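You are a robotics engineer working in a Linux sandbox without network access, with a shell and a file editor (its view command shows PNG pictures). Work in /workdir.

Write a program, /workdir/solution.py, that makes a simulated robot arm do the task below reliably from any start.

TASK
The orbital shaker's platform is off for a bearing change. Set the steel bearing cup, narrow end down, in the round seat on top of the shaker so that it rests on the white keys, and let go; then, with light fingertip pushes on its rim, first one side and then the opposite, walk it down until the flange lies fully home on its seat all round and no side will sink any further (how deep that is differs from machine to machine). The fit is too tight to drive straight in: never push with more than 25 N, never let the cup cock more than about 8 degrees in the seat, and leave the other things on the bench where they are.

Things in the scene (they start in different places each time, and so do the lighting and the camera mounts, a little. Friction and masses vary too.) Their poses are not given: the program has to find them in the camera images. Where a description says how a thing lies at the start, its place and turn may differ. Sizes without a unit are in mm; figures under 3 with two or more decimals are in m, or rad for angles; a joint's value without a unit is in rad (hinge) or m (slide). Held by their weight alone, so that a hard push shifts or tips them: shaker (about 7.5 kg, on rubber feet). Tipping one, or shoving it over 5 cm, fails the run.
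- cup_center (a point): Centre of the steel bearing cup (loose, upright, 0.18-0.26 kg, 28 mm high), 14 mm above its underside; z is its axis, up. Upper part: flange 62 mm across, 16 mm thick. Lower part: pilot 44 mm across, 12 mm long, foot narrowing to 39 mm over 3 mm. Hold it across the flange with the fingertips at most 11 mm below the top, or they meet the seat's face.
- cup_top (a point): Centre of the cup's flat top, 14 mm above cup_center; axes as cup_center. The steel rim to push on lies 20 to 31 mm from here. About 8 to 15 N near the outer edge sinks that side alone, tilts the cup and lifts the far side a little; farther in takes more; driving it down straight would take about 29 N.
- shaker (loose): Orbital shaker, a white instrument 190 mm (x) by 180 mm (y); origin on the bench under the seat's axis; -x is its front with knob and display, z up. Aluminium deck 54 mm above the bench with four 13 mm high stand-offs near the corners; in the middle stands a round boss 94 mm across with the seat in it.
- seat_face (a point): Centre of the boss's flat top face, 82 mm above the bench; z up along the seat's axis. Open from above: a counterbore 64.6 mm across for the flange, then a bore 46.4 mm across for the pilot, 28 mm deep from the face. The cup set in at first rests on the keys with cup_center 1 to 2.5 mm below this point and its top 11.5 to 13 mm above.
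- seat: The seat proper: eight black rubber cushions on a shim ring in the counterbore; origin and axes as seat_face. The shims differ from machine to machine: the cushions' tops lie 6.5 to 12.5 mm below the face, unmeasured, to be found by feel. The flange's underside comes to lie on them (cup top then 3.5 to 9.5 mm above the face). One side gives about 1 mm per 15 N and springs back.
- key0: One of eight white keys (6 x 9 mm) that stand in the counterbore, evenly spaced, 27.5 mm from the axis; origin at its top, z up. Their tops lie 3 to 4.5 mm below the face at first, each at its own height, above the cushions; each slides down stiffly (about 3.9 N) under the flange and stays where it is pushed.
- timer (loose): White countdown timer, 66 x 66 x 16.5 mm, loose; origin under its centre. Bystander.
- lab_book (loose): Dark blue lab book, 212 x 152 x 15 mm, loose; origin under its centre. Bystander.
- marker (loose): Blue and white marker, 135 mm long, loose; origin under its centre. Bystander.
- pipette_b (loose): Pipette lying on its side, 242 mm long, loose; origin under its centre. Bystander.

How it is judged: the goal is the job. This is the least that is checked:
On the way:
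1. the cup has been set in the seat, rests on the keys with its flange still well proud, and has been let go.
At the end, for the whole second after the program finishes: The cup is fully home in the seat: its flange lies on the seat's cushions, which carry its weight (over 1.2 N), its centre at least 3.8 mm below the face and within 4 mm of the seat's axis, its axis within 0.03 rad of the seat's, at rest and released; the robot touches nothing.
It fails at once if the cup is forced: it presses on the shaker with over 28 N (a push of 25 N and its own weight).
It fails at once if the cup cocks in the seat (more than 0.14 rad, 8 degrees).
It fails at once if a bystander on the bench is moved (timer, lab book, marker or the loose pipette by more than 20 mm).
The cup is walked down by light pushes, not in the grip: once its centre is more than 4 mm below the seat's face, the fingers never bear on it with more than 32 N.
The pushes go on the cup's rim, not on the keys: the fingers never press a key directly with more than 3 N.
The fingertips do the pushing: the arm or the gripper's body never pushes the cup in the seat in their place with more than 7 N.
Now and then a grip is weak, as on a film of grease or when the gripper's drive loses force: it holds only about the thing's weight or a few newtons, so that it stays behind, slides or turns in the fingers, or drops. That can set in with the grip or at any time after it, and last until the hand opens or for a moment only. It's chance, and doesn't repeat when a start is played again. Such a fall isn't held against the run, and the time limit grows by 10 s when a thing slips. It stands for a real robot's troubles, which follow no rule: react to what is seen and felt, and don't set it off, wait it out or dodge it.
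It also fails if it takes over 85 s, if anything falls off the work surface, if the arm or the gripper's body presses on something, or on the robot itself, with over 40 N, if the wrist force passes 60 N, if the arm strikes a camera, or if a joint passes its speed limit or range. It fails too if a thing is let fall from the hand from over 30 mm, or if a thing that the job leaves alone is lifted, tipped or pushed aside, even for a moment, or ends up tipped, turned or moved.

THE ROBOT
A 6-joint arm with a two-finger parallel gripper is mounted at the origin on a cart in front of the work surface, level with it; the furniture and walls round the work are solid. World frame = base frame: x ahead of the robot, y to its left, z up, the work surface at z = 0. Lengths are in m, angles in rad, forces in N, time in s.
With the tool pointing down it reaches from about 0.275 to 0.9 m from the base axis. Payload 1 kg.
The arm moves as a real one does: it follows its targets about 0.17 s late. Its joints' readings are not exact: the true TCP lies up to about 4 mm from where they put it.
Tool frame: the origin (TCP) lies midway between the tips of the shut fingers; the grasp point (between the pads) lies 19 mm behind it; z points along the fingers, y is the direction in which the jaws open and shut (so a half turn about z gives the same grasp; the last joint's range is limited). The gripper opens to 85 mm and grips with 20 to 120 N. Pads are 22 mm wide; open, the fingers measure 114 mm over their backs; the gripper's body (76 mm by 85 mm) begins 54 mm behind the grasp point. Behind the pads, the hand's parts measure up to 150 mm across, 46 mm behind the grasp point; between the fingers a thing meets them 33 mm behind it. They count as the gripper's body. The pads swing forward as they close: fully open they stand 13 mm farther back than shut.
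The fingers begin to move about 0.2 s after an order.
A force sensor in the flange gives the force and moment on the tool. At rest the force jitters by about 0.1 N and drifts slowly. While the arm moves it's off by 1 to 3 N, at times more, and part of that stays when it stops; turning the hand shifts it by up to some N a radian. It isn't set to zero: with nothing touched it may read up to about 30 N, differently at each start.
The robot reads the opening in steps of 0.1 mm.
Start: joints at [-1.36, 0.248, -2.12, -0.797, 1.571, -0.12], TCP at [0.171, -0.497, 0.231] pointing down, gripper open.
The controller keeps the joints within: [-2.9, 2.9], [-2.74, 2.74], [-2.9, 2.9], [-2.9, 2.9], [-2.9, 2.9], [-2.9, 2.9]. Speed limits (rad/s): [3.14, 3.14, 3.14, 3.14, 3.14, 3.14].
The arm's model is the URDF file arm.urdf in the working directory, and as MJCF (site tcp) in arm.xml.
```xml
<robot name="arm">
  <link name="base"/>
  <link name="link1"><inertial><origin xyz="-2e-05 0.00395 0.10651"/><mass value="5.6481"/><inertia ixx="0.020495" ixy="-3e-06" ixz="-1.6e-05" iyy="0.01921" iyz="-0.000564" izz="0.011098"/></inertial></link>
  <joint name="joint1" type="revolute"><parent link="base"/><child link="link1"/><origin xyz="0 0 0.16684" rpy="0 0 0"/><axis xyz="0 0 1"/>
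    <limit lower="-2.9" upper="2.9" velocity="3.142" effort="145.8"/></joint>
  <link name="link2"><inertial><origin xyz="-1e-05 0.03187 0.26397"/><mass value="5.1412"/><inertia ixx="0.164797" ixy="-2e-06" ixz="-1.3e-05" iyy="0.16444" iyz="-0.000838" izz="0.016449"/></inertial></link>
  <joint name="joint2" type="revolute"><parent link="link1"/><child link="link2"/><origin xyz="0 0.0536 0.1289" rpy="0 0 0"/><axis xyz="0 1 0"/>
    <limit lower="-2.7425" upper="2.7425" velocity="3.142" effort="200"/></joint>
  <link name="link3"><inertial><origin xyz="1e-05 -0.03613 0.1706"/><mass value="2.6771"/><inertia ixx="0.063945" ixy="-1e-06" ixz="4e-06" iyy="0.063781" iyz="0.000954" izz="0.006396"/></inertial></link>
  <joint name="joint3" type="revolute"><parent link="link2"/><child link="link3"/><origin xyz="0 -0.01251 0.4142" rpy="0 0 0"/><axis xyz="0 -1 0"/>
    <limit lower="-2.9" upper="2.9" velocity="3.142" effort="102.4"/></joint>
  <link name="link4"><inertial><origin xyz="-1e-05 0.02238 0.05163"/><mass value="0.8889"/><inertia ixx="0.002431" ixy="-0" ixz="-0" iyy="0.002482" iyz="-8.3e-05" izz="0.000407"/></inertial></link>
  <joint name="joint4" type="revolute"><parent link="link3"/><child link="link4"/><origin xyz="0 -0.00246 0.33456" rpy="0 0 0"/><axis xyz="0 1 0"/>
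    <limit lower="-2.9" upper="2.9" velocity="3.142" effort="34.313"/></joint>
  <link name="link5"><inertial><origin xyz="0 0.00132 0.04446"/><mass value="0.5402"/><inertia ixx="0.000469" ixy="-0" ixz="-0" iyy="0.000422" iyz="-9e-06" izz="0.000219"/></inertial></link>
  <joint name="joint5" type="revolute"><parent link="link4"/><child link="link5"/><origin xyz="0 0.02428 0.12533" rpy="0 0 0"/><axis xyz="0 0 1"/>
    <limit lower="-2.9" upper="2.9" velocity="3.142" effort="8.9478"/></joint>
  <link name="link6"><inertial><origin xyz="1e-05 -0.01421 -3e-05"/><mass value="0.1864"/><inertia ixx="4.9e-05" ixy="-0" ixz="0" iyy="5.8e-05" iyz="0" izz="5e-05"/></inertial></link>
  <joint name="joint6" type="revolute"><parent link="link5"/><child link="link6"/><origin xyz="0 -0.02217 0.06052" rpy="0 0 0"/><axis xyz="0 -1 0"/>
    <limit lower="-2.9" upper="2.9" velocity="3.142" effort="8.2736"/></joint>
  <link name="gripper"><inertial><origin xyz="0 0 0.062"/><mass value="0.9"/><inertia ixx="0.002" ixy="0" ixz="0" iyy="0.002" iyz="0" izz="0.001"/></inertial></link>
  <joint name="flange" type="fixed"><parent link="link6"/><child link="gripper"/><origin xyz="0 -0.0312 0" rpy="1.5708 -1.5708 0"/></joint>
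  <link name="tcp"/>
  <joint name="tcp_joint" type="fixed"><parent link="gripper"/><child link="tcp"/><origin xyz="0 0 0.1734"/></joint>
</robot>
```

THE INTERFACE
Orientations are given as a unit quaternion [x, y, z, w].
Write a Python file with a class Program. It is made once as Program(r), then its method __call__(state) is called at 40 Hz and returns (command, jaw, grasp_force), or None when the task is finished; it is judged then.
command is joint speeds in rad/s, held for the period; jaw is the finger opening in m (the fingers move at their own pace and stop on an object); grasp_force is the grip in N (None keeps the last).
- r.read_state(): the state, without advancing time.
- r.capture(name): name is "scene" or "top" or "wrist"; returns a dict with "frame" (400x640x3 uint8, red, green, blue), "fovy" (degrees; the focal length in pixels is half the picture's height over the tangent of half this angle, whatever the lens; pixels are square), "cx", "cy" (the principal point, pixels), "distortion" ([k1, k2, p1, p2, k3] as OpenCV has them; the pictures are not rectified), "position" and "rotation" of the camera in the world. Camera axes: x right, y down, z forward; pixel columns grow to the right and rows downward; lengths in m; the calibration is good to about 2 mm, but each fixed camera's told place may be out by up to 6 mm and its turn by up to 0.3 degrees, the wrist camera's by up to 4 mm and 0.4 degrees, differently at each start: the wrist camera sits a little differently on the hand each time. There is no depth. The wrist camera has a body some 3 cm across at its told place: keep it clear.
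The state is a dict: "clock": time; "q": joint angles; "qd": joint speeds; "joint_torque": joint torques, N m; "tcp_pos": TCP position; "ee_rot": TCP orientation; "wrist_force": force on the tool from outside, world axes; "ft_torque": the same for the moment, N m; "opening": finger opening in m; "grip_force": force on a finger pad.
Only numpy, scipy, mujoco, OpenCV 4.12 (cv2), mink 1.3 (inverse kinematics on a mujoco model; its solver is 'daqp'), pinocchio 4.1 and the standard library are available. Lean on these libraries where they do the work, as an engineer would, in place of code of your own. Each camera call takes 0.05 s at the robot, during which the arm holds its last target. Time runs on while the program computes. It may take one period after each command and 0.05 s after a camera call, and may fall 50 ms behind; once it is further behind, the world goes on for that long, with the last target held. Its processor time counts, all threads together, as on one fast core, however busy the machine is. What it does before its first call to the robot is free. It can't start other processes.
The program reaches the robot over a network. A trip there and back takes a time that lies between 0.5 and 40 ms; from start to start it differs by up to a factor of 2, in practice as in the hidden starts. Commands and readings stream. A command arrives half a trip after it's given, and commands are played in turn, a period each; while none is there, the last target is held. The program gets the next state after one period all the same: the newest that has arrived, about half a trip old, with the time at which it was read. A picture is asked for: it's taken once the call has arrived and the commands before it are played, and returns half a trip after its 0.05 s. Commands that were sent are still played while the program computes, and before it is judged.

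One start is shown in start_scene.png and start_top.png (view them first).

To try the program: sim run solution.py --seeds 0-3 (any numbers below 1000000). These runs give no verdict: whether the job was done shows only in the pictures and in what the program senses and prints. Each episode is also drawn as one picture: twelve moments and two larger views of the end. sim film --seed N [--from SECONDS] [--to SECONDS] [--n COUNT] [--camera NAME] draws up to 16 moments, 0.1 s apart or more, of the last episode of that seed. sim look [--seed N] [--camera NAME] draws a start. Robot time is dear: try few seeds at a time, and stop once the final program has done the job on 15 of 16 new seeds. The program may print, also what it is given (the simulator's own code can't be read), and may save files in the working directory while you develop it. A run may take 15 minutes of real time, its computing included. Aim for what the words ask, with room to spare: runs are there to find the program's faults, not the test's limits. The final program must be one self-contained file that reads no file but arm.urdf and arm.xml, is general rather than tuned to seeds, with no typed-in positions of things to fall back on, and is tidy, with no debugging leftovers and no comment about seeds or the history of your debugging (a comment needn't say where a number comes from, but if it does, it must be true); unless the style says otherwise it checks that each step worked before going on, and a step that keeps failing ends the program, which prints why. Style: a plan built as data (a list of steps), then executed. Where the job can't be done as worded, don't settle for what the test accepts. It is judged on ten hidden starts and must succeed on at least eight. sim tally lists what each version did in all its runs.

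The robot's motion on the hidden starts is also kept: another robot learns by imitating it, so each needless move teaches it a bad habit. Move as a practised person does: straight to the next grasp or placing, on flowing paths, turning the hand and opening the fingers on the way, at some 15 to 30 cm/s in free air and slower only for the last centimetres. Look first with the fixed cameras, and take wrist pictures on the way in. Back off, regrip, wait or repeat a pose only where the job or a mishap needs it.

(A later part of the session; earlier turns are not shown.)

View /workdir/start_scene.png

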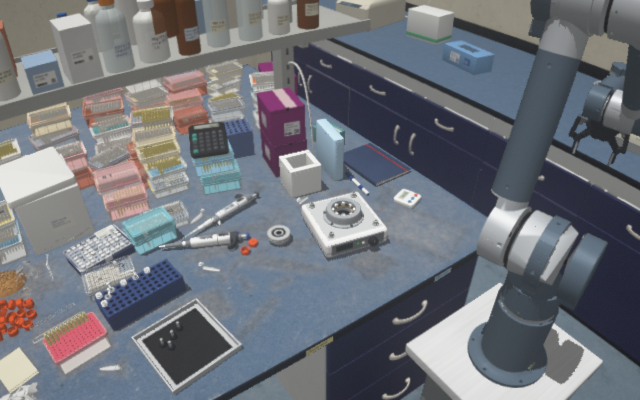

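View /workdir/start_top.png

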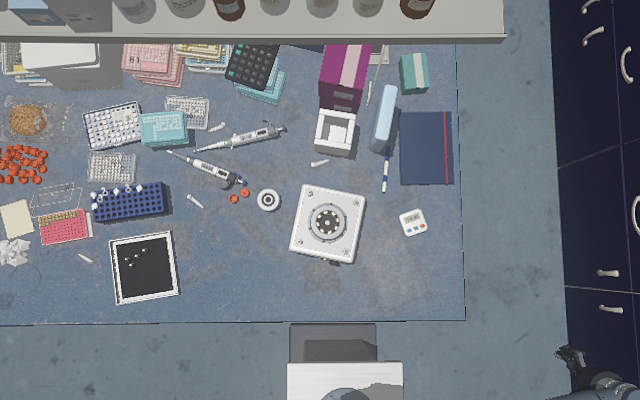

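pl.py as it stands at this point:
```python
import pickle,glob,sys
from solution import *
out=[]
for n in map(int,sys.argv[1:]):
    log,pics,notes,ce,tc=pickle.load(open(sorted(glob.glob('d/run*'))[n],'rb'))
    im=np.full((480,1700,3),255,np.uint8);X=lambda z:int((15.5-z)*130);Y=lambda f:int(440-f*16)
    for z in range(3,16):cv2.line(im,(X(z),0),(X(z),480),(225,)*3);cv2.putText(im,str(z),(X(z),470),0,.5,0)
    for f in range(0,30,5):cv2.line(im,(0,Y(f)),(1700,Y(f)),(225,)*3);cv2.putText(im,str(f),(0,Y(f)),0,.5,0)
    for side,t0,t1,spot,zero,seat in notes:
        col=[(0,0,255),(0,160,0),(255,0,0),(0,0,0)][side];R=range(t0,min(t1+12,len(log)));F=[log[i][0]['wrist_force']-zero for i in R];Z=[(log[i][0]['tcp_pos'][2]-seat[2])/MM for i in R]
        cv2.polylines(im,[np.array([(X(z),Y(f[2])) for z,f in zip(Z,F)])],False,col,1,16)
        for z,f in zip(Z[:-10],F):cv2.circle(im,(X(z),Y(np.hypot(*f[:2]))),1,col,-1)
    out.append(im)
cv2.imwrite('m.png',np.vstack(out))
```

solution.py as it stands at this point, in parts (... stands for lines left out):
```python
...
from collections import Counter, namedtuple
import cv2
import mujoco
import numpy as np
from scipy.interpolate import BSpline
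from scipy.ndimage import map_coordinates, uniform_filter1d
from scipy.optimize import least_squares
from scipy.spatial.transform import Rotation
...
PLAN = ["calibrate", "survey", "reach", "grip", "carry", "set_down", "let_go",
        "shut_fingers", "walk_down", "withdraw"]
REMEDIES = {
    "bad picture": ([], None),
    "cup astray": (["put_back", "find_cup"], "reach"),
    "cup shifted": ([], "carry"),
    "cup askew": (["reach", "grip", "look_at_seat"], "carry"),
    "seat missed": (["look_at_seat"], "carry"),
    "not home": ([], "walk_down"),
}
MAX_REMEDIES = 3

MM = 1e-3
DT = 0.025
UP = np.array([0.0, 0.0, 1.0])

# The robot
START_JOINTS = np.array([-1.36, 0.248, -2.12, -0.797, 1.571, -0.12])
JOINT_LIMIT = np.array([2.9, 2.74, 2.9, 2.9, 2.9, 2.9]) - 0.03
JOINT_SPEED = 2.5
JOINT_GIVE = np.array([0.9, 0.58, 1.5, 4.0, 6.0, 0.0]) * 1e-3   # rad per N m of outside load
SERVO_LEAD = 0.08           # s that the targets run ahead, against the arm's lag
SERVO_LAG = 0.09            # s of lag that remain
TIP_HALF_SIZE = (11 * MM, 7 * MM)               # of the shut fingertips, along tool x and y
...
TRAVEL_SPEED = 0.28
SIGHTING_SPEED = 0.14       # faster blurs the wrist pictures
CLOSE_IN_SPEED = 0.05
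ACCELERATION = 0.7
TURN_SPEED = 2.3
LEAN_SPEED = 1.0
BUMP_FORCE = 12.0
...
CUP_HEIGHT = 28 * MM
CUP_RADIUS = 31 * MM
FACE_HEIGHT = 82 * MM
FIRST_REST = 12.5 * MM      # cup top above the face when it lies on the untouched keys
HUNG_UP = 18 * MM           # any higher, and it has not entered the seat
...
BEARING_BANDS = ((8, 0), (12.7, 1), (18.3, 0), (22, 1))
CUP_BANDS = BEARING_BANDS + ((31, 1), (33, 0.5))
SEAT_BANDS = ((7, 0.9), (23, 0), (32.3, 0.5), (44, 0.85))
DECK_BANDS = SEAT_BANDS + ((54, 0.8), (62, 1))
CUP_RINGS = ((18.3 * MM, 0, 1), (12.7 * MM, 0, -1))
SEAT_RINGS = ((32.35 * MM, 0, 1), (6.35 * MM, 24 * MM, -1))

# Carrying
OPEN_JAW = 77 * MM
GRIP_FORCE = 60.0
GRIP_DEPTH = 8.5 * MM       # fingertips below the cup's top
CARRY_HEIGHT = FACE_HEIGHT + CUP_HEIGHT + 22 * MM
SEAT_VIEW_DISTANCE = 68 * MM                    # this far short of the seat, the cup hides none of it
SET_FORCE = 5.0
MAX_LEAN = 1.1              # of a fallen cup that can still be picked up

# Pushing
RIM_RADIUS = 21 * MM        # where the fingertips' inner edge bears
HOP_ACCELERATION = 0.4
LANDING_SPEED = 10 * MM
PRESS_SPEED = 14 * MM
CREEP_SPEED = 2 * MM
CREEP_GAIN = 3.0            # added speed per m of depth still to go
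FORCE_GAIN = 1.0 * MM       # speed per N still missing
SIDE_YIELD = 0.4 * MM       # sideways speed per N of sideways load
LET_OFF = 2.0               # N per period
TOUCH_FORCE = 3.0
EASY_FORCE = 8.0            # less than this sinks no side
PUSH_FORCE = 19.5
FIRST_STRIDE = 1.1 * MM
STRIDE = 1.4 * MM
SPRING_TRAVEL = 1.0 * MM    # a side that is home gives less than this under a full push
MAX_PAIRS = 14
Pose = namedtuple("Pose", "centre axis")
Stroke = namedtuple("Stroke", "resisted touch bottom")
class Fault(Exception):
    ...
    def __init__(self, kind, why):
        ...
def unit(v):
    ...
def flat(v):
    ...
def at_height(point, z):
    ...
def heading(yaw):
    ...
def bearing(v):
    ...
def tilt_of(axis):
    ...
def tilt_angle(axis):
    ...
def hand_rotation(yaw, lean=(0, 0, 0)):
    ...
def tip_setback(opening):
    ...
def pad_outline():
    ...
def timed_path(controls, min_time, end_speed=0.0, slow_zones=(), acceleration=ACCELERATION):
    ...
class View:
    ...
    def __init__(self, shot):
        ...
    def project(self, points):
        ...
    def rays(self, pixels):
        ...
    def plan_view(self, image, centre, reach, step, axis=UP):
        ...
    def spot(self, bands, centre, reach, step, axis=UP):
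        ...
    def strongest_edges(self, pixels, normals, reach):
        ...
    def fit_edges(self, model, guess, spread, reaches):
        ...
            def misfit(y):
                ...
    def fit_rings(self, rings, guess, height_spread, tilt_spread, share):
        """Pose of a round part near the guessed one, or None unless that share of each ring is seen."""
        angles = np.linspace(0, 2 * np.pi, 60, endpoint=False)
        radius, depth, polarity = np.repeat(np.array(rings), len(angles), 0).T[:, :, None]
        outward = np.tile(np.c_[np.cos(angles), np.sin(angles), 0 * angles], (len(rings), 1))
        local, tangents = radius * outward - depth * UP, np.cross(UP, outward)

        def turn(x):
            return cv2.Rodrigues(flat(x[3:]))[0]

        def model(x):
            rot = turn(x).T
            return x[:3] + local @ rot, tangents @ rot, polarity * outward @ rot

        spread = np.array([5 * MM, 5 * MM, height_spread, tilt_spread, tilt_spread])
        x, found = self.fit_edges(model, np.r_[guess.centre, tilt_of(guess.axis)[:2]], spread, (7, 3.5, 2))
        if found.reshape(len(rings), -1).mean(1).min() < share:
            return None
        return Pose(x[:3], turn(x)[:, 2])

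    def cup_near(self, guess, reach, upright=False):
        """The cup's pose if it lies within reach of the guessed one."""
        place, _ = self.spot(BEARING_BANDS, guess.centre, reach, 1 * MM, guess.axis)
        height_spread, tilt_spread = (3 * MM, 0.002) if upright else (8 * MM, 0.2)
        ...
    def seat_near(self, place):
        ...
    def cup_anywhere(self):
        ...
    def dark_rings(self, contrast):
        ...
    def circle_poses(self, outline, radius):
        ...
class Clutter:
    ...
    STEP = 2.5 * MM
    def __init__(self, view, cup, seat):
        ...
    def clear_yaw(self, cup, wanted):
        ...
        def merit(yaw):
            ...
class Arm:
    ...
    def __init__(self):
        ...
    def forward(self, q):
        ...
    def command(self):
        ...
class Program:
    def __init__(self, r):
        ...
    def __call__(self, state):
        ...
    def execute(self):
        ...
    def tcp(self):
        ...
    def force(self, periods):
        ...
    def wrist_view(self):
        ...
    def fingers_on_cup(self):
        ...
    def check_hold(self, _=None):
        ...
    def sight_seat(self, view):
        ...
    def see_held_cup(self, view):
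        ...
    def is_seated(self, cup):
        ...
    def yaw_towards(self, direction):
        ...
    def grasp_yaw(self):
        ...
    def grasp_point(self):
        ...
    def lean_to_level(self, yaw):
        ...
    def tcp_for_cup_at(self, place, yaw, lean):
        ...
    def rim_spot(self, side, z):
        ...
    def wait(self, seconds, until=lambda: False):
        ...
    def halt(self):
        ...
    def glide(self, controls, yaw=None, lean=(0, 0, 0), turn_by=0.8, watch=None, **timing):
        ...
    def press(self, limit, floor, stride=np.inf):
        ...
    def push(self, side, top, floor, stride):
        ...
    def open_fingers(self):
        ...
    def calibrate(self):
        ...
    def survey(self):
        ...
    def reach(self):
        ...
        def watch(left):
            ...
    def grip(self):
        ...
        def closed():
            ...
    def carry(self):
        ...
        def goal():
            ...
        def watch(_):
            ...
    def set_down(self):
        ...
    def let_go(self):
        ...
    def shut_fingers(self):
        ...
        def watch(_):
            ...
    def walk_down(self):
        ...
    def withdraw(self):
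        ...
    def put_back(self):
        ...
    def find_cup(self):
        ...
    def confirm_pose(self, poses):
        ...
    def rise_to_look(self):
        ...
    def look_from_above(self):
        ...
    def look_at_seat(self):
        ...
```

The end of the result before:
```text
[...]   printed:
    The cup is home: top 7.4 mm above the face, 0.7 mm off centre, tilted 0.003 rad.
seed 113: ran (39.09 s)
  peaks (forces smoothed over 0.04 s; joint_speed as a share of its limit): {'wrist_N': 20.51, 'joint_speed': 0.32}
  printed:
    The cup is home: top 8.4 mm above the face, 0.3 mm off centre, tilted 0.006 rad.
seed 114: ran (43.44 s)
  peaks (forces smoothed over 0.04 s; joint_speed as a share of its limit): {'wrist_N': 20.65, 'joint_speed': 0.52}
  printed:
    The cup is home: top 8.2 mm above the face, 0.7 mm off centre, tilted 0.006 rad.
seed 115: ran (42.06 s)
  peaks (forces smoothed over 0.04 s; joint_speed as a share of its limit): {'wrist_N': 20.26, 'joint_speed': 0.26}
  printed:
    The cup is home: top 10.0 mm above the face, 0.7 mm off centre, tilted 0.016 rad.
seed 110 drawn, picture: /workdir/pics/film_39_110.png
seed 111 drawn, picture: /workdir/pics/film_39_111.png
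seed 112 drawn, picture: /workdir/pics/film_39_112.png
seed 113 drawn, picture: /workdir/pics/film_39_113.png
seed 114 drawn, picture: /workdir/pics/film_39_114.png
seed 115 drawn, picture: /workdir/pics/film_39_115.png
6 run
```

```bash
cd /workdir && sim run dev.py --seeds 112 && sim run dev.py --seeds 115 && python pl.py -2 -1
```

```text
seed 112: ran (76.18 s, 0.21 s of it while the program computed)
  peaks (forces smoothed over 0.04 s; joint_speed as a share of its limit): {'wrist_N': 21.01, 'joint_speed': 0.46}
  printed:
    6.7 set True [ 0.492  0.069 15.115] [-4.093  0.022  6.349] held [  0.193  -0.145 -15.255] [ 0.002 -0.003 -1.   ]
    rest [ 0.489 -0.115 15.228] [-0.004  0.005  1.   ]
    end (array([ 0.329, -0.722,  7.39 ]), array([-0.004,  0.001,  1.   ]))
    end (array([ 0.339, -0.793,  7.281]), array([ 0.   , -0.001,  1.   ]))
    The cup is home: top 7.4 mm above the face, 0.8 mm off centre, tilted 0.004 rad.
    0:15.6>14.5@9 2:15.7>14.5@11 1:14.7>13.2@12 3:14.9>13.3@12 0:13.8>11.9@12 2:13.7>12.0@12 1:12.7>10.7@11 3:12.7>10.8@12 0:11.4>9.5@12 2:11.3>9.5@12 1:10.2>8.1@11 3:10.4>8.0@13 0:8.8>6.9@20 2:8.8>7.1@20 1:8.0>7.0@20 3:8.0>7.2@20 0:7.6>6.8@20 2:7.6>6.9@19 1:7.6>6.9@20 3:7.6>6.5@20 0:7.5>6.8@20 2:7.5>6.4@20 1:7.5>6.7@20
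seed 112 drawn, picture: /workdir/pics/film_40_112.png
1 run
seed 115: ran (54.98 s, 0.12 s of it while the program computed)
  peaks (forces smoothed over 0.04 s; joint_speed as a share of its limit): {'wrist_N': 20.07, 'joint_speed': 0.26}
  printed:
    7.5 set True [ 0.776 -0.128 12.944] [-2.882  0.275  6.616] held [ -0.106  -0.076 -13.433] [-0.007  0.001 -1.   ]
    rest [ 0.276  0.087 12.832] [-0.015  0.013  1.   ]
    end (array([ 0.548, -0.242,  9.683]), array([-0.008,  0.006,  1.   ]))
    end (array([ 0.562, -0.234,  9.713]), array([-0.005,  0.007,  1.   ]))
    The cup is home: top 9.7 mm above the face, 0.6 mm off centre, tilted 0.009 rad.
    0:13.7>12.6@11 2:13.5>12.7@10 1:13.5>11.3@14 3:12.8>11.4@11 0:11.5>10.1@13 2:12.1>10.2@11 1:10.7>9.7@20 3:10.5>9.5@20 0:10.2>9.4@20 2:10.2>9.3@20 1:10.1>9.6@20 3:10.0>9.3@20 0:10.1>9.1@20 2:9.9>8.9@20 1:10.1>9.2@20 3:9.9>8.9@20
seed 115 drawn, picture: /workdir/pics/film_41_115.png
1 run
```

View /workdir/m.png

```bash
cd /workdir && cat > chk.py <<'E'
import pickle,glob,sys
from solution import *
np.set_printoptions(precision=2,suppress=True,linewidth=170)
fs=sorted(glob.glob('d/run*'))
for n in map(int,sys.argv[1:]):
    log,pics,notes,ce,mount=pickle.load(open(fs[n],'rb'))
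    print('run',n,'cam err',ce/MM)
    top=View(pics[1][2]);cup,_=top.spot(CUP_BANDS, at_height(top.pos, CUP_HEIGHT), 0.48, 2.5 * MM);c=Pose(cup,UP);ims=[]
    for name,t,shot in pics[2:4]:
        v=View(shot);v.tcp=v.pos+v.rot@mount[0];v.pos=v.pos+v.rot@ce
        p=v.cup_near(c,25*MM,True);q=v.cup_near(c,25*MM,False)
        print(' ',round(t,2),(v.tcp-cup)/MM,p and p.centre/MM,q and (q.centre/MM,q.axis));c=p or c;ims.append(v.rgb)
    if n==int(sys.argv[1]):cv2.imwrite('m2.png',np.hstack(ims)[...,::-1])
E
python chk.py -2 -1 -3 -4 -5 -6 -7
```

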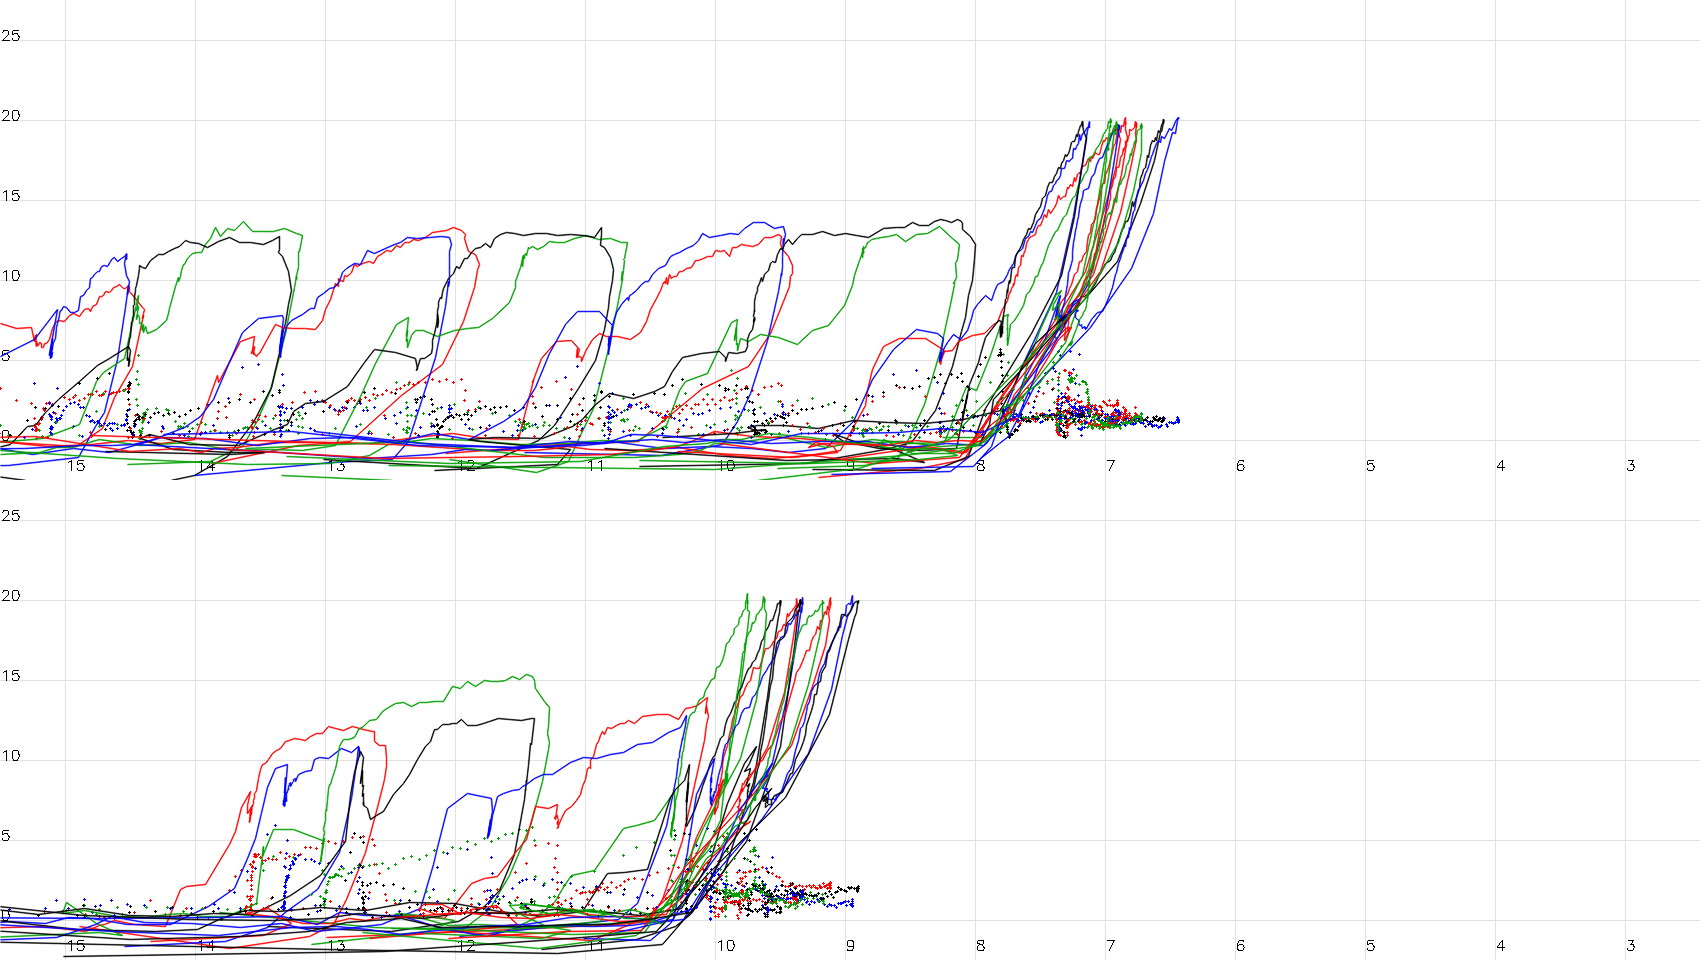

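```text
run -2 cam err [-1.69  0.81  0.02]
  1.89 [-27.28 -22.71 110.82] None None
  2.34 [-3.94  0.82 31.36] [ 455.5  -227.99   27.03] (array([ 455.55, -227.69,   27.62]), array([-0.01, -0.02,  1.  ]))
run -1 cam err [ 0.72  2.89 -4.36]
  3.12 [-10.23 -45.75 106.18] [468.82 195.67  27.5 ] (array([468.85, 195.43,  28.07]), array([-0.01,  0.01,  1.  ]))
  3.57 [ 3.01 -3.16 32.96] [468.78 196.17  28.38] (array([468.85, 196.02,  28.78]), array([-0.01,  0.01,  1.  ]))
run -3 cam err [ 1.01 -1.78 -3.6 ]
  3.81 [-16.27 -52.21 103.19] [496.65 412.13  29.18] (array([496.65, 412.25,  28.94]), array([-0., -0.,  1.]))
  4.28 [-0.16 -0.03 31.53] [496.66 412.49  29.55] (array([496.65, 412.53,  29.44]), array([-0., -0.,  1.]))
run -4 cam err [-0.5   0.81 -2.38]
  3.23 [-23.82 -48.67 107.18] [535.54 234.4   29.19] (array([535.53, 234.37,  29.25]), array([-0.01, -0.  ,  1.  ]))
  3.71 [-1.75  0.81 33.14] [535.69 234.99  29.12] (array([535.72, 234.91,  29.32]), array([-0.01,  0.  ,  1.  ]))
run -5 cam err [0.4  1.23 0.62]
  2.15 [-33.82 -24.84 109.8 ] [ 532.85 -200.4    29.42] (array([ 532.82, -200.35,   29.66]), array([-0.01, -0.01,  1.  ]))
  2.63 [-7.58 -6.71 29.29] [ 532.84 -199.74   29.42] (array([ 532.83, -199.84,   29.17]), array([-0.01,  0.01,  1.  ]))
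run -6 cam err [-0.02 -0.68 -2.42]
  2.28 [-32.88 -23.69 110.4 ] [ 575.31 -178.04   28.82] (array([ 575.35, -178.12,   29.15]), array([-0.01,  0.  ,  1.  ]))
  2.76 [ 0.3   0.34 32.06] [ 575.9  -177.75   29.13] (array([ 575.96, -177.78,   29.3 ]), array([-0.,  0.,  1.]))
run -7 cam err [0.31 0.17 0.66]
  2.02 [-24.24 -26.33 109.75] [ 437.81 -156.33   29.2 ] (array([ 437.81, -156.3 ,   29.36]), array([ 0.01, -0.  ,  1.  ]))
  2.48 [-0.11  5.64 32.79] [ 438.44 -155.42   29.19] (array([ 438.44, -155.54,   28.9 ]), array([0.  , 0.01, 1.  ]))
```

View /workdir/m2.png

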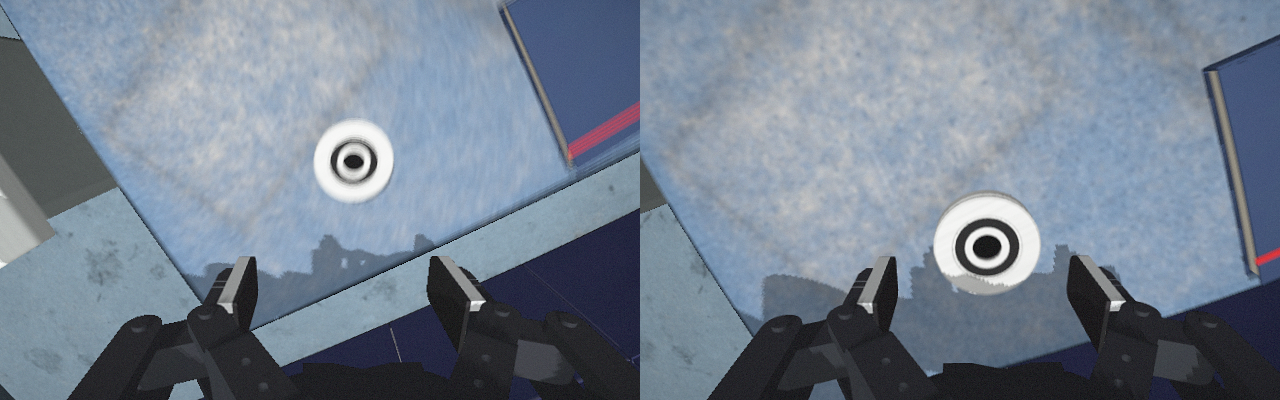

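```bash
cd /workdir && cp solution.py sol_v1.py && python - <<'E'
s=open('solution.py').read()
old=s[s.index("        def turn(x):\n            return cv2.Rodrigues"):s.index("        if found.reshape(len(rings)")]
new='''        def turn(x):
            return cv2.Rodrigues(flat(x[3:5]))[0]

        def model(x):
            rot = turn(x).T
            to_light = polarity * outward @ rot
            glare = x[5] + x[6] * np.abs(unit(to_light @ self.rot[:, :2])[:, 1:]) ** 2
            return x[:3] + local @ rot - glare * to_light, tangents @ rot, to_light

        spread = np.array([5 * MM, 5 * MM, height_spread, tilt_spread, tilt_spread, GL, GL2])
        x, found = self.fit_edges(model, np.r_[guess.centre, tilt_of(guess.axis)[:2], 0, 0], spread, (7, 3.5, 2))
'''
open('sol_g.py','w').write(s.replace(old,new).replace("MAX_REMEDIES = 3","MAX_REMEDIES = 3\nGL=GL2=1e-9"))
E
cat > chk.py <<'E'
import pickle,glob,sys
import sol_g as S
from sol_g import *
np.set_printoptions(precision=2,suppress=True,linewidth=170)
fs=sorted(glob.glob('d/run*'));print(len(fs))
for f in fs[-22:]:
    try: log,pics,notes,ce,mount=pickle.load(open(f,'rb'));mount[1].shape
    except Exception as e: continue
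    if len(pics)<6: continue
    T=np.array([l[0]['clock'] for l in log]);G=np.array([l[0]['grip_force'] for l in log]);i=np.argmax(G>30);zg=log[min(i+3,len(log)-1)][0]['tcp_pos'][2]
    top=View(pics[1][2]);cup,_=top.spot(CUP_BANDS, at_height(top.pos, CUP_HEIGHT), 0.48, 2.5 * MM);row=''
    for S.GL,S.GL2 in((1e-9,1e-9),(5e-4,1e-9),(5e-4,5e-4)):
      try:
        c=Pose(cup,UP);zs=[]
        def V(k):
            v=View(pics[k][2]);v.tcp=v.pos+v.rot@mount[0];v.hand=v.rot@mount[1];v.pos=v.pos+v.rot@ce;return v
        for k in(2,3):
            p=V(k).cup_near(c,25*MM,True);zs.append(p.centre[2]/MM if p else np.nan);c=p or c
        for k in(4,5):
            v=V(k);p=v.cup_near(Pose(v.tcp+.013*UP,UP),14*MM);zs.append((p.centre[2]-v.tcp[2]+zg)/MM if p else np.nan)
        row+=str(np.array(zs)-np.nanmean(zs[2:]))+f'{np.nanmean(zs[2:]):.1f}   '
      except Exception as e: row+='x '
    print(row)
E
python chk.py 2>&1 | grep -v Warn
```

```text
20
x x x 
x x x 
x x x 
x x x 
[ 0.63  0.27 -0.01  0.01]29.1   [ 0.65  0.39 -0.01  0.01]28.9   [ 0.58  0.32 -0.01  0.01]29.0   
[ 0.8   0.22 -0.03  0.03]28.7   [ 0.95  0.5  -0.03  0.03]28.6   [ 0.9   0.45 -0.03  0.03]28.7   
[ 0.81  0.28  0.02 -0.02]28.7   [ 0.96  0.56  0.01 -0.01]28.6   [ 0.92  0.51  0.02 -0.02]28.6   
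[ 0.69  0.31  0.01 -0.01]29.1   [ 0.69  0.42 -0.    0.  ]28.9   [ 0.67  0.37  0.01 -0.01]29.0   
[-0.42 -0.47  0.     nan]29.7   [-0.59 -0.36  0.     nan]29.6   [-0.57 -0.38  0.     nan]29.6   
[0.6  0.36 0.    nan]28.9   [0.74 0.51 0.    nan]28.8   [0.71 0.47 0.    nan]28.9   
[-1.58 -3.33  0.     nan]28.2   [ 0.34 -1.41  0.     nan]28.1   [-1.28 -1.52  0.     nan]28.1   
[ 0.18 -0.23  0.     nan]29.5   [ 0.31 -0.15  0.     nan]29.4   [ 0.29 -0.17  0.     nan]29.4   
[-3.09 -1.56  0.     nan]28.7   [-0.18 -1.08  0.     nan]28.6   [-2.25 -1.13  0.     nan]28.6   
[ 0.58  0.57 -0.01  0.01]28.6   [ 0.81  0.67 -0.01  0.01]28.5   [ 0.79  0.65 -0.01  0.01]28.5   
[-0.32 -0.01  0.02 -0.02]29.1   [ 0.19  0.15  0.03 -0.03]29.0   [ 0.14  0.1   0.02 -0.02]29.1   
[ 0.66  0.66 -0.01  0.01]28.8   [ 1.35  0.94 -0.01  0.01]28.6   [ 1.3   0.9  -0.01  0.01]28.7   
[ 0.07 -0.01  0.   -0.  ]29.1   [ 0.58  0.17 -0.    0.  ]29.0   [ 0.53  0.12 -0.01  0.01]29.1   
[-0.18  0.19  0.02 -0.02]29.4   [ 0.5   0.52  0.01 -0.01]29.2   [ 0.5   0.53  0.01 -0.01]29.2   
[  nan -1.69 -0.    0.  ]28.7   [ 2.04 -0.96 -0.01  0.01]28.6   [ 0.4  -1.05 -0.01  0.01]28.7   
[-1.06 -0.19 -0.    0.  ]28.6   [-0.96 -0.09 -0.01  0.01]28.5   [-1.02 -0.14 -0.01  0.01]28.5
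```

```bash
cd /workdir && python - <<'E'
s=open('solution.py').read()
old=s[s.index('        """Pose of a round part near'):s.index("        if found.reshape(len(rings)")]
new='''        """Pose of a round part near the guessed one, or None unless that share of each ring is seen.

        Fitted are centre, tilt, and how far blur has spread the light parts over the dark ones.
        """
        angles = np.linspace(0, 2 * np.pi, 60, endpoint=False)
        radius, depth, polarity = np.repeat(np.array(rings), len(angles), 0).T[:, :, None]
        outward = np.tile(np.c_[np.cos(angles), np.sin(angles), 0 * angles], (len(rings), 1))
        local, tangents, to_light = radius * outward - depth * UP, np.cross(UP, outward), polarity * outward

        def turn(x):
            return cv2.Rodrigues(flat(x[3:5]))[0]

        def model(x):
            rot = turn(x).T
            return x[:3] + (local - x[5] * to_light) @ rot, tangents @ rot, to_light @ rot

        spread = np.array([5 * MM, 5 * MM, height_spread, tilt_spread, tilt_spread, 0.5 * MM])
        x, found = self.fit_edges(model, np.r_[guess.centre, tilt_of(guess.axis)[:2], 0], spread, (7, 3.5, 2))
'''
s=s.replace(old,new).replace("GRIP_DEPTH = 8.5 * MM ","GRIP_DEPTH = 8.3 * MM ")
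open('solution.py','w').write(s)
E
cat > chk.py <<'E'
import pickle,glob,time,numpy as np
import sol_v1 as A, solution as B
np.set_printoptions(precision=2,suppress=True,linewidth=190)
MM=1e-3
for f in sorted(glob.glob('d/run*'))[4:]:
    log,pics,notes,ce,mount=pickle.load(open(f,'rb'))
    def V(S,k):
        v=S.View(pics[k][2]);v.tcp=v.pos+v.rot@mount[0];v.pos=v.pos+v.rot@ce;return v
    top=A.View(pics[1][2]);seat,_=top.spot(A.DECK_BANDS,A.at_height(top.pos,.082),.4,.0025);seat[2]=.083
    r=[]
    for S in(A,B):
        t=time.process_time();v=V(S,4);s=v.seat_near(seat);h=v.cup_near(S.Pose(v.tcp+.013*S.UP,S.UP),.014);t=time.process_time()-t
        e=V(S,len(pics)-1).cup_near(S.Pose(seat+.008*S.UP,S.UP),.012)
        anyw=[sum(bool(V(S,k).cup_anywhere()) for k in range(4,min(len(pics),12)) if pics[k][0]=='wrist')]
        r.append((s,h,e,anyw,t))
    (s,h,e,a,t),(s2,h2,e2,a2,t2)=r
    d=lambda p,q:((q.centre-p.centre)/MM,(q.axis-p.axis)[:2]*1e3) if p and q else (p is None,q is None)
    print((s2-s)[:2]/MM if s is not None and s2 is not None else (s,s2),*d(h,h2),*d(e,e2),a,a2,round(t,3),round(t2,3))
E
python chk.py; awk 'length>120' solution.py; python -m pyflakes solution.py 2>&1 | head
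```

```text
[ 0.03 -0.05] [-0.    0.07 -0.13] [0.41 1.12] [ 0.    0.02 -0.01] [ 5.53 -1.55] [4] [4] 0.051 0.055
[0.1  0.12] [-0.   -0.04 -0.08] [-0.33 -1.14] [ 0.   -0.02 -0.02] [-1.91 -0.21] [3] [3] 0.053 0.06
[0.1  0.11] [ 0.   -0.04 -0.08] [-0.35 -1.06] [-0.    0.03  0.09] [ 0.1  -0.19] [2] [2] 0.057 0.061
[ 0.03 -0.07] [-0.    0.07 -0.13] [-0.05  1.07] [-0.    0.01 -0.04] [-0.15 -0.19] [4] [4] 0.049 0.053
(None, None) [-0.02  0.05 -0.09] [-0.76  0.62] [-0.01  0.04 -0.08] [-0.46  0.24] [6] [6] 0.035 0.034
(None, None) [-0.01  0.04 -0.06] [-0.6   0.56] True True [2] [2] 0.058 0.064
[-0.91 -0.58] [ 0.   -0.04 -0.07] [-0.   -0.06] True False [2] [2] 0.059 0.065
(None, None) [-0.01  0.04 -0.06] [-0.01  1.36] [-0.01  0.08 -0.14] [ 0.62 -0.12] [6] [6] 0.04 0.063
[-0.17 -0.59] [-0.   -0.04 -0.06] [0.03 0.11] [-0.01 -0.04 -0.07] [ 0.35 -0.37] [6] [6] 0.038 0.037
[ 0.5  -0.03] [-0.   -0.07 -0.12] [-0.23 -0.66] [0. 0. 0.] [ 0.01 -0.02] [4] [4] 0.034 0.034
[0.2  0.02] [ 0.03 -0.04 -0.08] [-0.22 -0.4 ] [-0.01  0.01  0.05] [0.09 0.29] [5] [5] 0.056 0.05
[-0.    0.01] [-0.01 -0.07 -0.12] [-0.49 -0.43] [0.   0.03 0.08] [0.69 0.05] [3] [3] 0.041 0.04
[ 0.02 -0.02] [-0.02  0.07 -0.13] [ 0.45 -0.24] [ 0.01 -0.03  0.1 ] [-0.66  0.26] [7] [7] 0.043 0.043
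[-0.  0.] [-0.03  0.09 -0.16] [0.3  0.08] [-0.01  0.02 -0.07] [-0.15 -0.17] [5] [5] 0.051 0.046
[-0.1  -0.35] [-0.01 -0.05 -0.09] [ 0.65 -0.27] [0.   0.02 0.07] [-0.12 -0.26] [6] [6] 0.041 0.06
[ 0.01 -0.02] [-0.02  0.04 -0.08] [-0.17  0.45] [ 0.01 -0.02  0.08] [-0.03 -0.01] [6] [6] 0.044 0.042
```

```bash
cd /workdir && cat > chk2.py <<'E'
import pickle,glob,time,numpy as np,cv2
import sol_v1 as A, solution as B
np.set_printoptions(precision=2,suppress=True,linewidth=190)
MM=1e-3;ims=[]
for f in sorted(glob.glob('d/run*'))[4:]:
    log,pics,notes,ce,mount=pickle.load(open(f,'rb'))
    def V(S,k):
        v=S.View(pics[k][2]);v.tcp=v.pos+v.rot@mount[0];v.pos=v.pos+v.rot@ce;return v
    top=A.View(pics[1][2]);seat,_=top.spot(A.DECK_BANDS,A.at_height(top.pos,.082),.4,.0025);seat[2]=.0828
    a,b=V(A,4).seat_near(seat),V(B,4).seat_near(seat)
    if a is None: continue
    v=V(A,len(pics)-1);e=v.cup_near(A.Pose(a+.008*A.UP,A.UP),.012)
    print((b-a)[:2]/MM,'cup-old',e and (e.centre-a)[:2]/MM,'cup-new',e and (e.centre-b)[:2]/MM)
    if np.linalg.norm(b-a)>.3*MM:
        w=V(A,4);im,g=w.plan_view(w.rgb,a,.05,.00025);im=im.copy()
        for c,col in((a,(255,0,0)),(b,(0,255,0))):
            for t in np.linspace(0,6.28,50):
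                p=(c-a+.03235*A.heading(t+(col[0]>0)*.06))/.00025+200;cv2.circle(im,(int(round(p[1])),int(round(p[0]))),1,col,-1)
        ims.append(im)
cv2.imwrite('m2.png',np.hstack(ims)[...,::-1])
E
python chk2.py
```

View /workdir/m2.png

```text
[ 0.03 -0.06] cup-old [-2.42 -0.53] cup-new [-2.46 -0.47]
[0.02 0.05] cup-old [-0.33  0.78] cup-new [-0.35  0.73]
[0.03 0.03] cup-old [-0.42  0.19] cup-new [-0.44  0.16]
[ 0.02 -0.07] cup-old [-1.49 -0.14] cup-new [-1.51 -0.07]
[-0.23 -0.48] cup-old None cup-new None
[-0.15 -0.54] cup-old [ 0.18 -0.19] cup-new [0.33 0.35]
[ 0.17 -0.02] cup-old [ 0.2  -0.35] cup-new [ 0.04 -0.33]
[0.22 0.03] cup-old [ 0.63 -0.45] cup-new [ 0.41 -0.48]
[-0.    0.01] cup-old [ 0.66 -0.37] cup-new [ 0.66 -0.38]
[-0.  0.] cup-old [ 0.53 -0.2 ] cup-new [ 0.53 -0.2 ]
[ 0. -0.] cup-old [0.38 0.03] cup-new [0.38 0.03]
[-0.08 -0.39] cup-old [ 0.37 -1.37] cup-new [ 0.45 -0.98]
[ 0.01 -0.  ] cup-old [ 0.55 -0.23] cup-new [ 0.54 -0.22]
```

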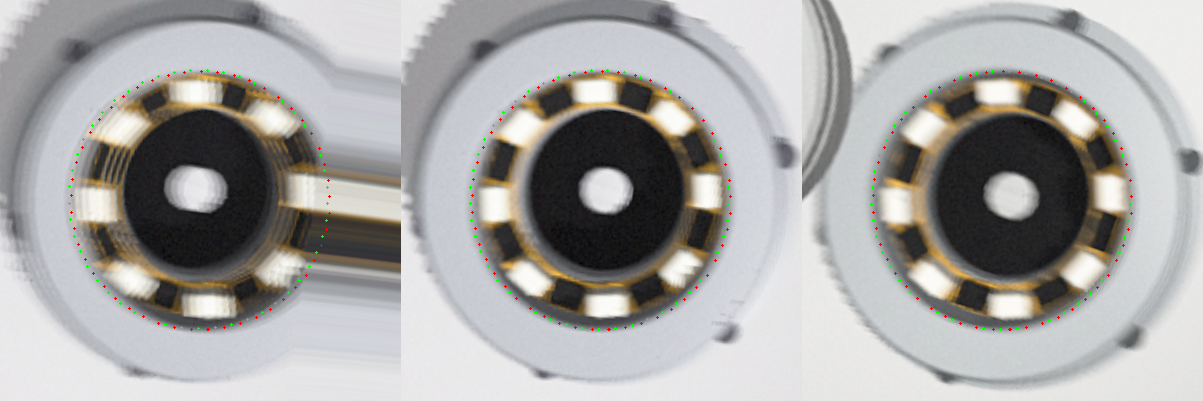

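```bash
cd /workdir && sim run solution.py --seeds 200-207 | grep -v drawn
```

```text
seed 200: ran (61.58 s)
  peaks (forces smoothed over 0.04 s; joint_speed as a share of its limit): {'wrist_N': 20.0, 'joint_speed': 0.42}
  printed:
    The cup is home: top 6.1 mm above the face, 0.0 mm off centre, tilted 0.004 rad.
seed 201: ran (40.47 s)
  peaks (forces smoothed over 0.04 s; joint_speed as a share of its limit): {'wrist_N': 20.14, 'joint_speed': 0.69}
  printed:
    The cup is home: top 9.5 mm above the face, 0.6 mm off centre, tilted 0.009 rad.
seed 202: ran (55.8 s)
  peaks (forces smoothed over 0.04 s; joint_speed as a share of its limit): {'wrist_N': 20.84, 'joint_speed': 0.25}
  printed:
    At 'carry': the cup has slipped out of the fingers; trying again.
    The cup is home: top 7.8 mm above the face, 0.5 mm off centre, tilted 0.005 rad.
seed 203: ran (60.68 s, 0.06 s of it while the program computed)
  peaks (forces smoothed over 0.04 s; joint_speed as a share of its limit): {'wrist_N': 20.15, 'joint_speed': 0.28}
  printed:
    The cup is home: top 5.6 mm above the face, 0.6 mm off centre, tilted 0.006 rad.
seed 204: ran (43.32 s)
  peaks (forces smoothed over 0.04 s; joint_speed as a share of its limit): {'wrist_N': 19.96, 'joint_speed': 0.49}
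  printed:
    The cup is home: top 8.3 mm above the face, 0.6 mm off centre, tilted 0.010 rad.
seed 205: ran (55.39 s)
  peaks (forces smoothed over 0.04 s; joint_speed as a share of its limit): {'wrist_N': 20.42, 'joint_speed': 0.46}
  printed:
    The cup is home: top 5.0 mm above the face, 0.8 mm off centre, tilted 0.009 rad.
seed 206: ran (44.94 s)
  peaks (forces smoothed over 0.04 s; joint_speed as a share of its limit): {'wrist_N': 20.01, 'joint_speed': 0.28}
  printed:
    The cup is home: top 10.1 mm above the face, 0.7 mm off centre, tilted 0.009 rad.
seed 207: ran (52.82 s)
  peaks (forces smoothed over 0.04 s; joint_speed as a share of its limit): {'wrist_N': 20.39, 'joint_speed': 0.32}
  printed:
    The cup is home: top 6.3 mm above the face, 0.5 mm off centre, tilted 0.006 rad.
8 run
```

```bash
cd /workdir && sim film --seed 202 --from 3 --to 15 --n 16 --camera wrist
```

```bash
cd /workdir && sim run solution.py --seeds 208-215
```

```text
picture: /workdir/pics/part_2_202.png
```

```text
seed 208: ran (49.74 s)
  peaks (forces smoothed over 0.04 s; joint_speed as a share of its limit): {'wrist_N': 20.14, 'joint_speed': 0.29}
  printed:
    The cup is home: top 9.1 mm above the face, 0.4 mm off centre, tilted 0.004 rad.
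seed 209: ran (50.69 s, 0.06 s of it while the program computed)
  peaks (forces smoothed over 0.04 s; joint_speed as a share of its limit): {'wrist_N': 19.95, 'joint_speed': 0.27}
  printed:
    The cup is home: top 8.1 mm above the face, 0.5 mm off centre, tilted 0.010 rad.
seed 210: ran (59.58 s)
  peaks (forces smoothed over 0.04 s; joint_speed as a share of its limit): {'wrist_N': 20.38, 'joint_speed': 0.68}
  printed:
    The cup is home: top 5.4 mm above the face, 0.6 mm off centre, tilted 0.016 rad.
seed 211: ran (56.38 s)
  peaks (forces smoothed over 0.04 s; joint_speed as a share of its limit): {'wrist_N': 20.73, 'joint_speed': 0.47}
  printed:
    The cup is home: top 6.0 mm above the face, 0.9 mm off centre, tilted 0.006 rad.
seed 212: ran (54.37 s)
  peaks (forces smoothed over 0.04 s; joint_speed as a share of its limit): {'wrist_N': 20.29, 'joint_speed': 0.27}
  printed:
    The cup is home: top 7.5 mm above the face, 0.7 mm off centre, tilted 0.008 rad.
seed 213: ran (50.02 s, 0.06 s of it while the program computed)
  peaks (forces smoothed over 0.04 s; joint_speed as a share of its limit): {'wrist_N': 20.14, 'joint_speed': 0.5}
  printed:
    The cup is home: top 7.7 mm above the face, 0.4 mm off centre, tilted 0.009 rad.
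seed 214: ran (53.62 s)
  peaks (forces smoothed over 0.04 s; joint_speed as a share of its limit): {'wrist_N': 21.14, 'joint_speed': 0.3}
  printed:
    The cup is home: top 5.2 mm above the face, 0.8 mm off centre, tilted 0.008 rad.
seed 215: ran (38.77 s)
  peaks (forces smoothed over 0.04 s; joint_speed as a share of its limit): {'wrist_N': 20.22, 'joint_speed': 0.35}
  printed:
    The cup is home: top 8.7 mm above the face, 0.5 mm off centre, tilted 0.014 rad.
seed 208 drawn, picture: /workdir/pics/film_57_208.png
seed 209 drawn, picture: /workdir/pics/film_57_209.png
seed 210 drawn, picture: /workdir/pics/film_57_210.png
seed 211 drawn, picture: /workdir/pics/film_57_211.png
seed 212 drawn, picture: /workdir/pics/film_57_212.png
seed 213 drawn, picture: /workdir/pics/film_57_213.png
seed 214 drawn, picture: /workdir/pics/film_57_214.png
seed 215 drawn, picture: /workdir/pics/film_57_215.png
8 run
```

View /workdir/pics/part_2_202.png

View /workdir/pics/film_57_210.png

```bash
cd /workdir && sim tally; python - <<'E'
import ast,re
s=open('solution.py').read();t=ast.parse(s)
names=[n.name for n in ast.walk(t) if isinstance(n,(ast.FunctionDef,ast.ClassDef))]+[x.id for n in t.body if isinstance(n,ast.Assign) for x in n.targets if isinstance(x,ast.Name)]
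print('used once:',[n for n in names if len(re.findall(r'\b'+n+r'\b',s))<2]);print(re.findall(r'seed|open\(|pickle|debug',s))
E
```

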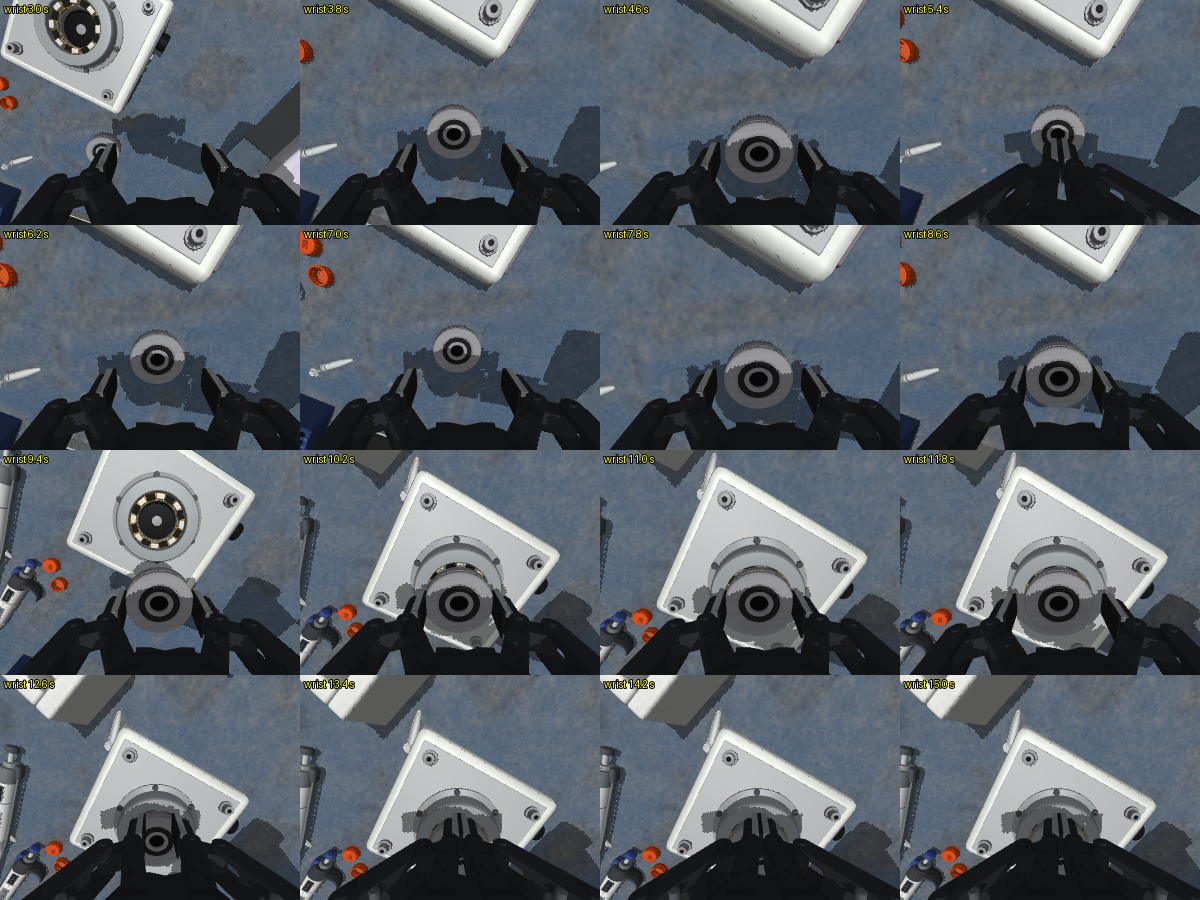

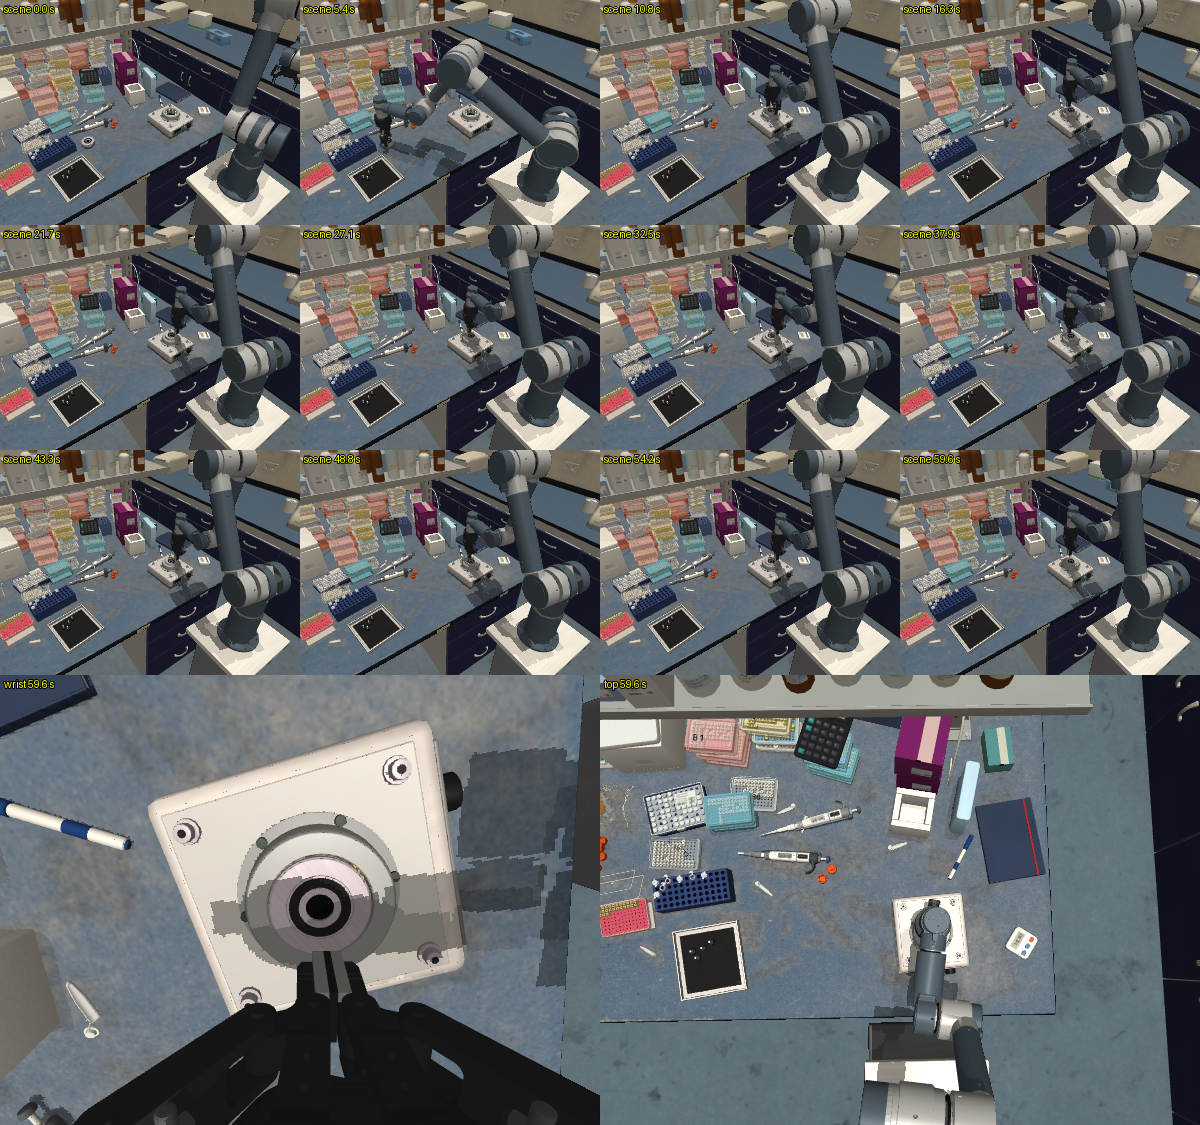

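```text
versions 1-6: 9 runs
version 7, dev.py: 2 runs, on seeds 4-5; peak wrist force 21 N, highest fall 0 mm, largest shift of a thing to be left alone 0 mm
version 8, inj1.py: 1 runs, on seeds 7; peak wrist force 8 N, highest fall 0 mm, largest shift of a thing to be left alone 0 mm
version 9, inj2.py: 1 runs, on seeds 10; peak wrist force 10 N, highest fall 51 mm, largest shift of a thing to be left alone 0 mm
version 10, inj3.py: 1 runs, on seeds 11; peak wrist force 9 N, highest fall 15 mm, largest shift of a thing to be left alone 0 mm
version 11, inj2.py: 1 runs, on seeds 10; peak wrist force 1 N, highest fall 0 mm, largest shift of a thing to be left alone 0 mm
version 12, inj3.py: 1 runs, on seeds 11; peak wrist force 1 N, highest fall 0 mm, largest shift of a thing to be left alone 0 mm
version 13, inj2.py: 1 runs, on seeds 10; peak wrist force 10 N, highest fall 53 mm, largest shift of a thing to be left alone 0 mm
version 14, inj3.py: 1 runs, on seeds 11; peak wrist force 9 N, highest fall 16 mm, largest shift of a thing to be left alone 0 mm
version 15, dev.py: 3 runs, on seeds 20-22; peak wrist force 21 N, highest fall 0 mm, largest shift of a thing to be left alone 0 mm
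version 16, solution.py: 16 runs, on seeds 100-115; peak wrist force 21 N, highest fall 0 mm, largest shift of a thing to be left alone 0 mm
version 17, dev.py: 4 runs, on seeds 107-108,112,115; peak wrist force 21 N, highest fall 0 mm, largest shift of a thing to be left alone 0 mm
version 18, solution.py as it stands: 16 runs, on seeds 200-215; peak wrist force 21 N, highest fall 0 mm, largest shift of a thing to be left alone 0 mm
used once: ['__call__']
[]
```

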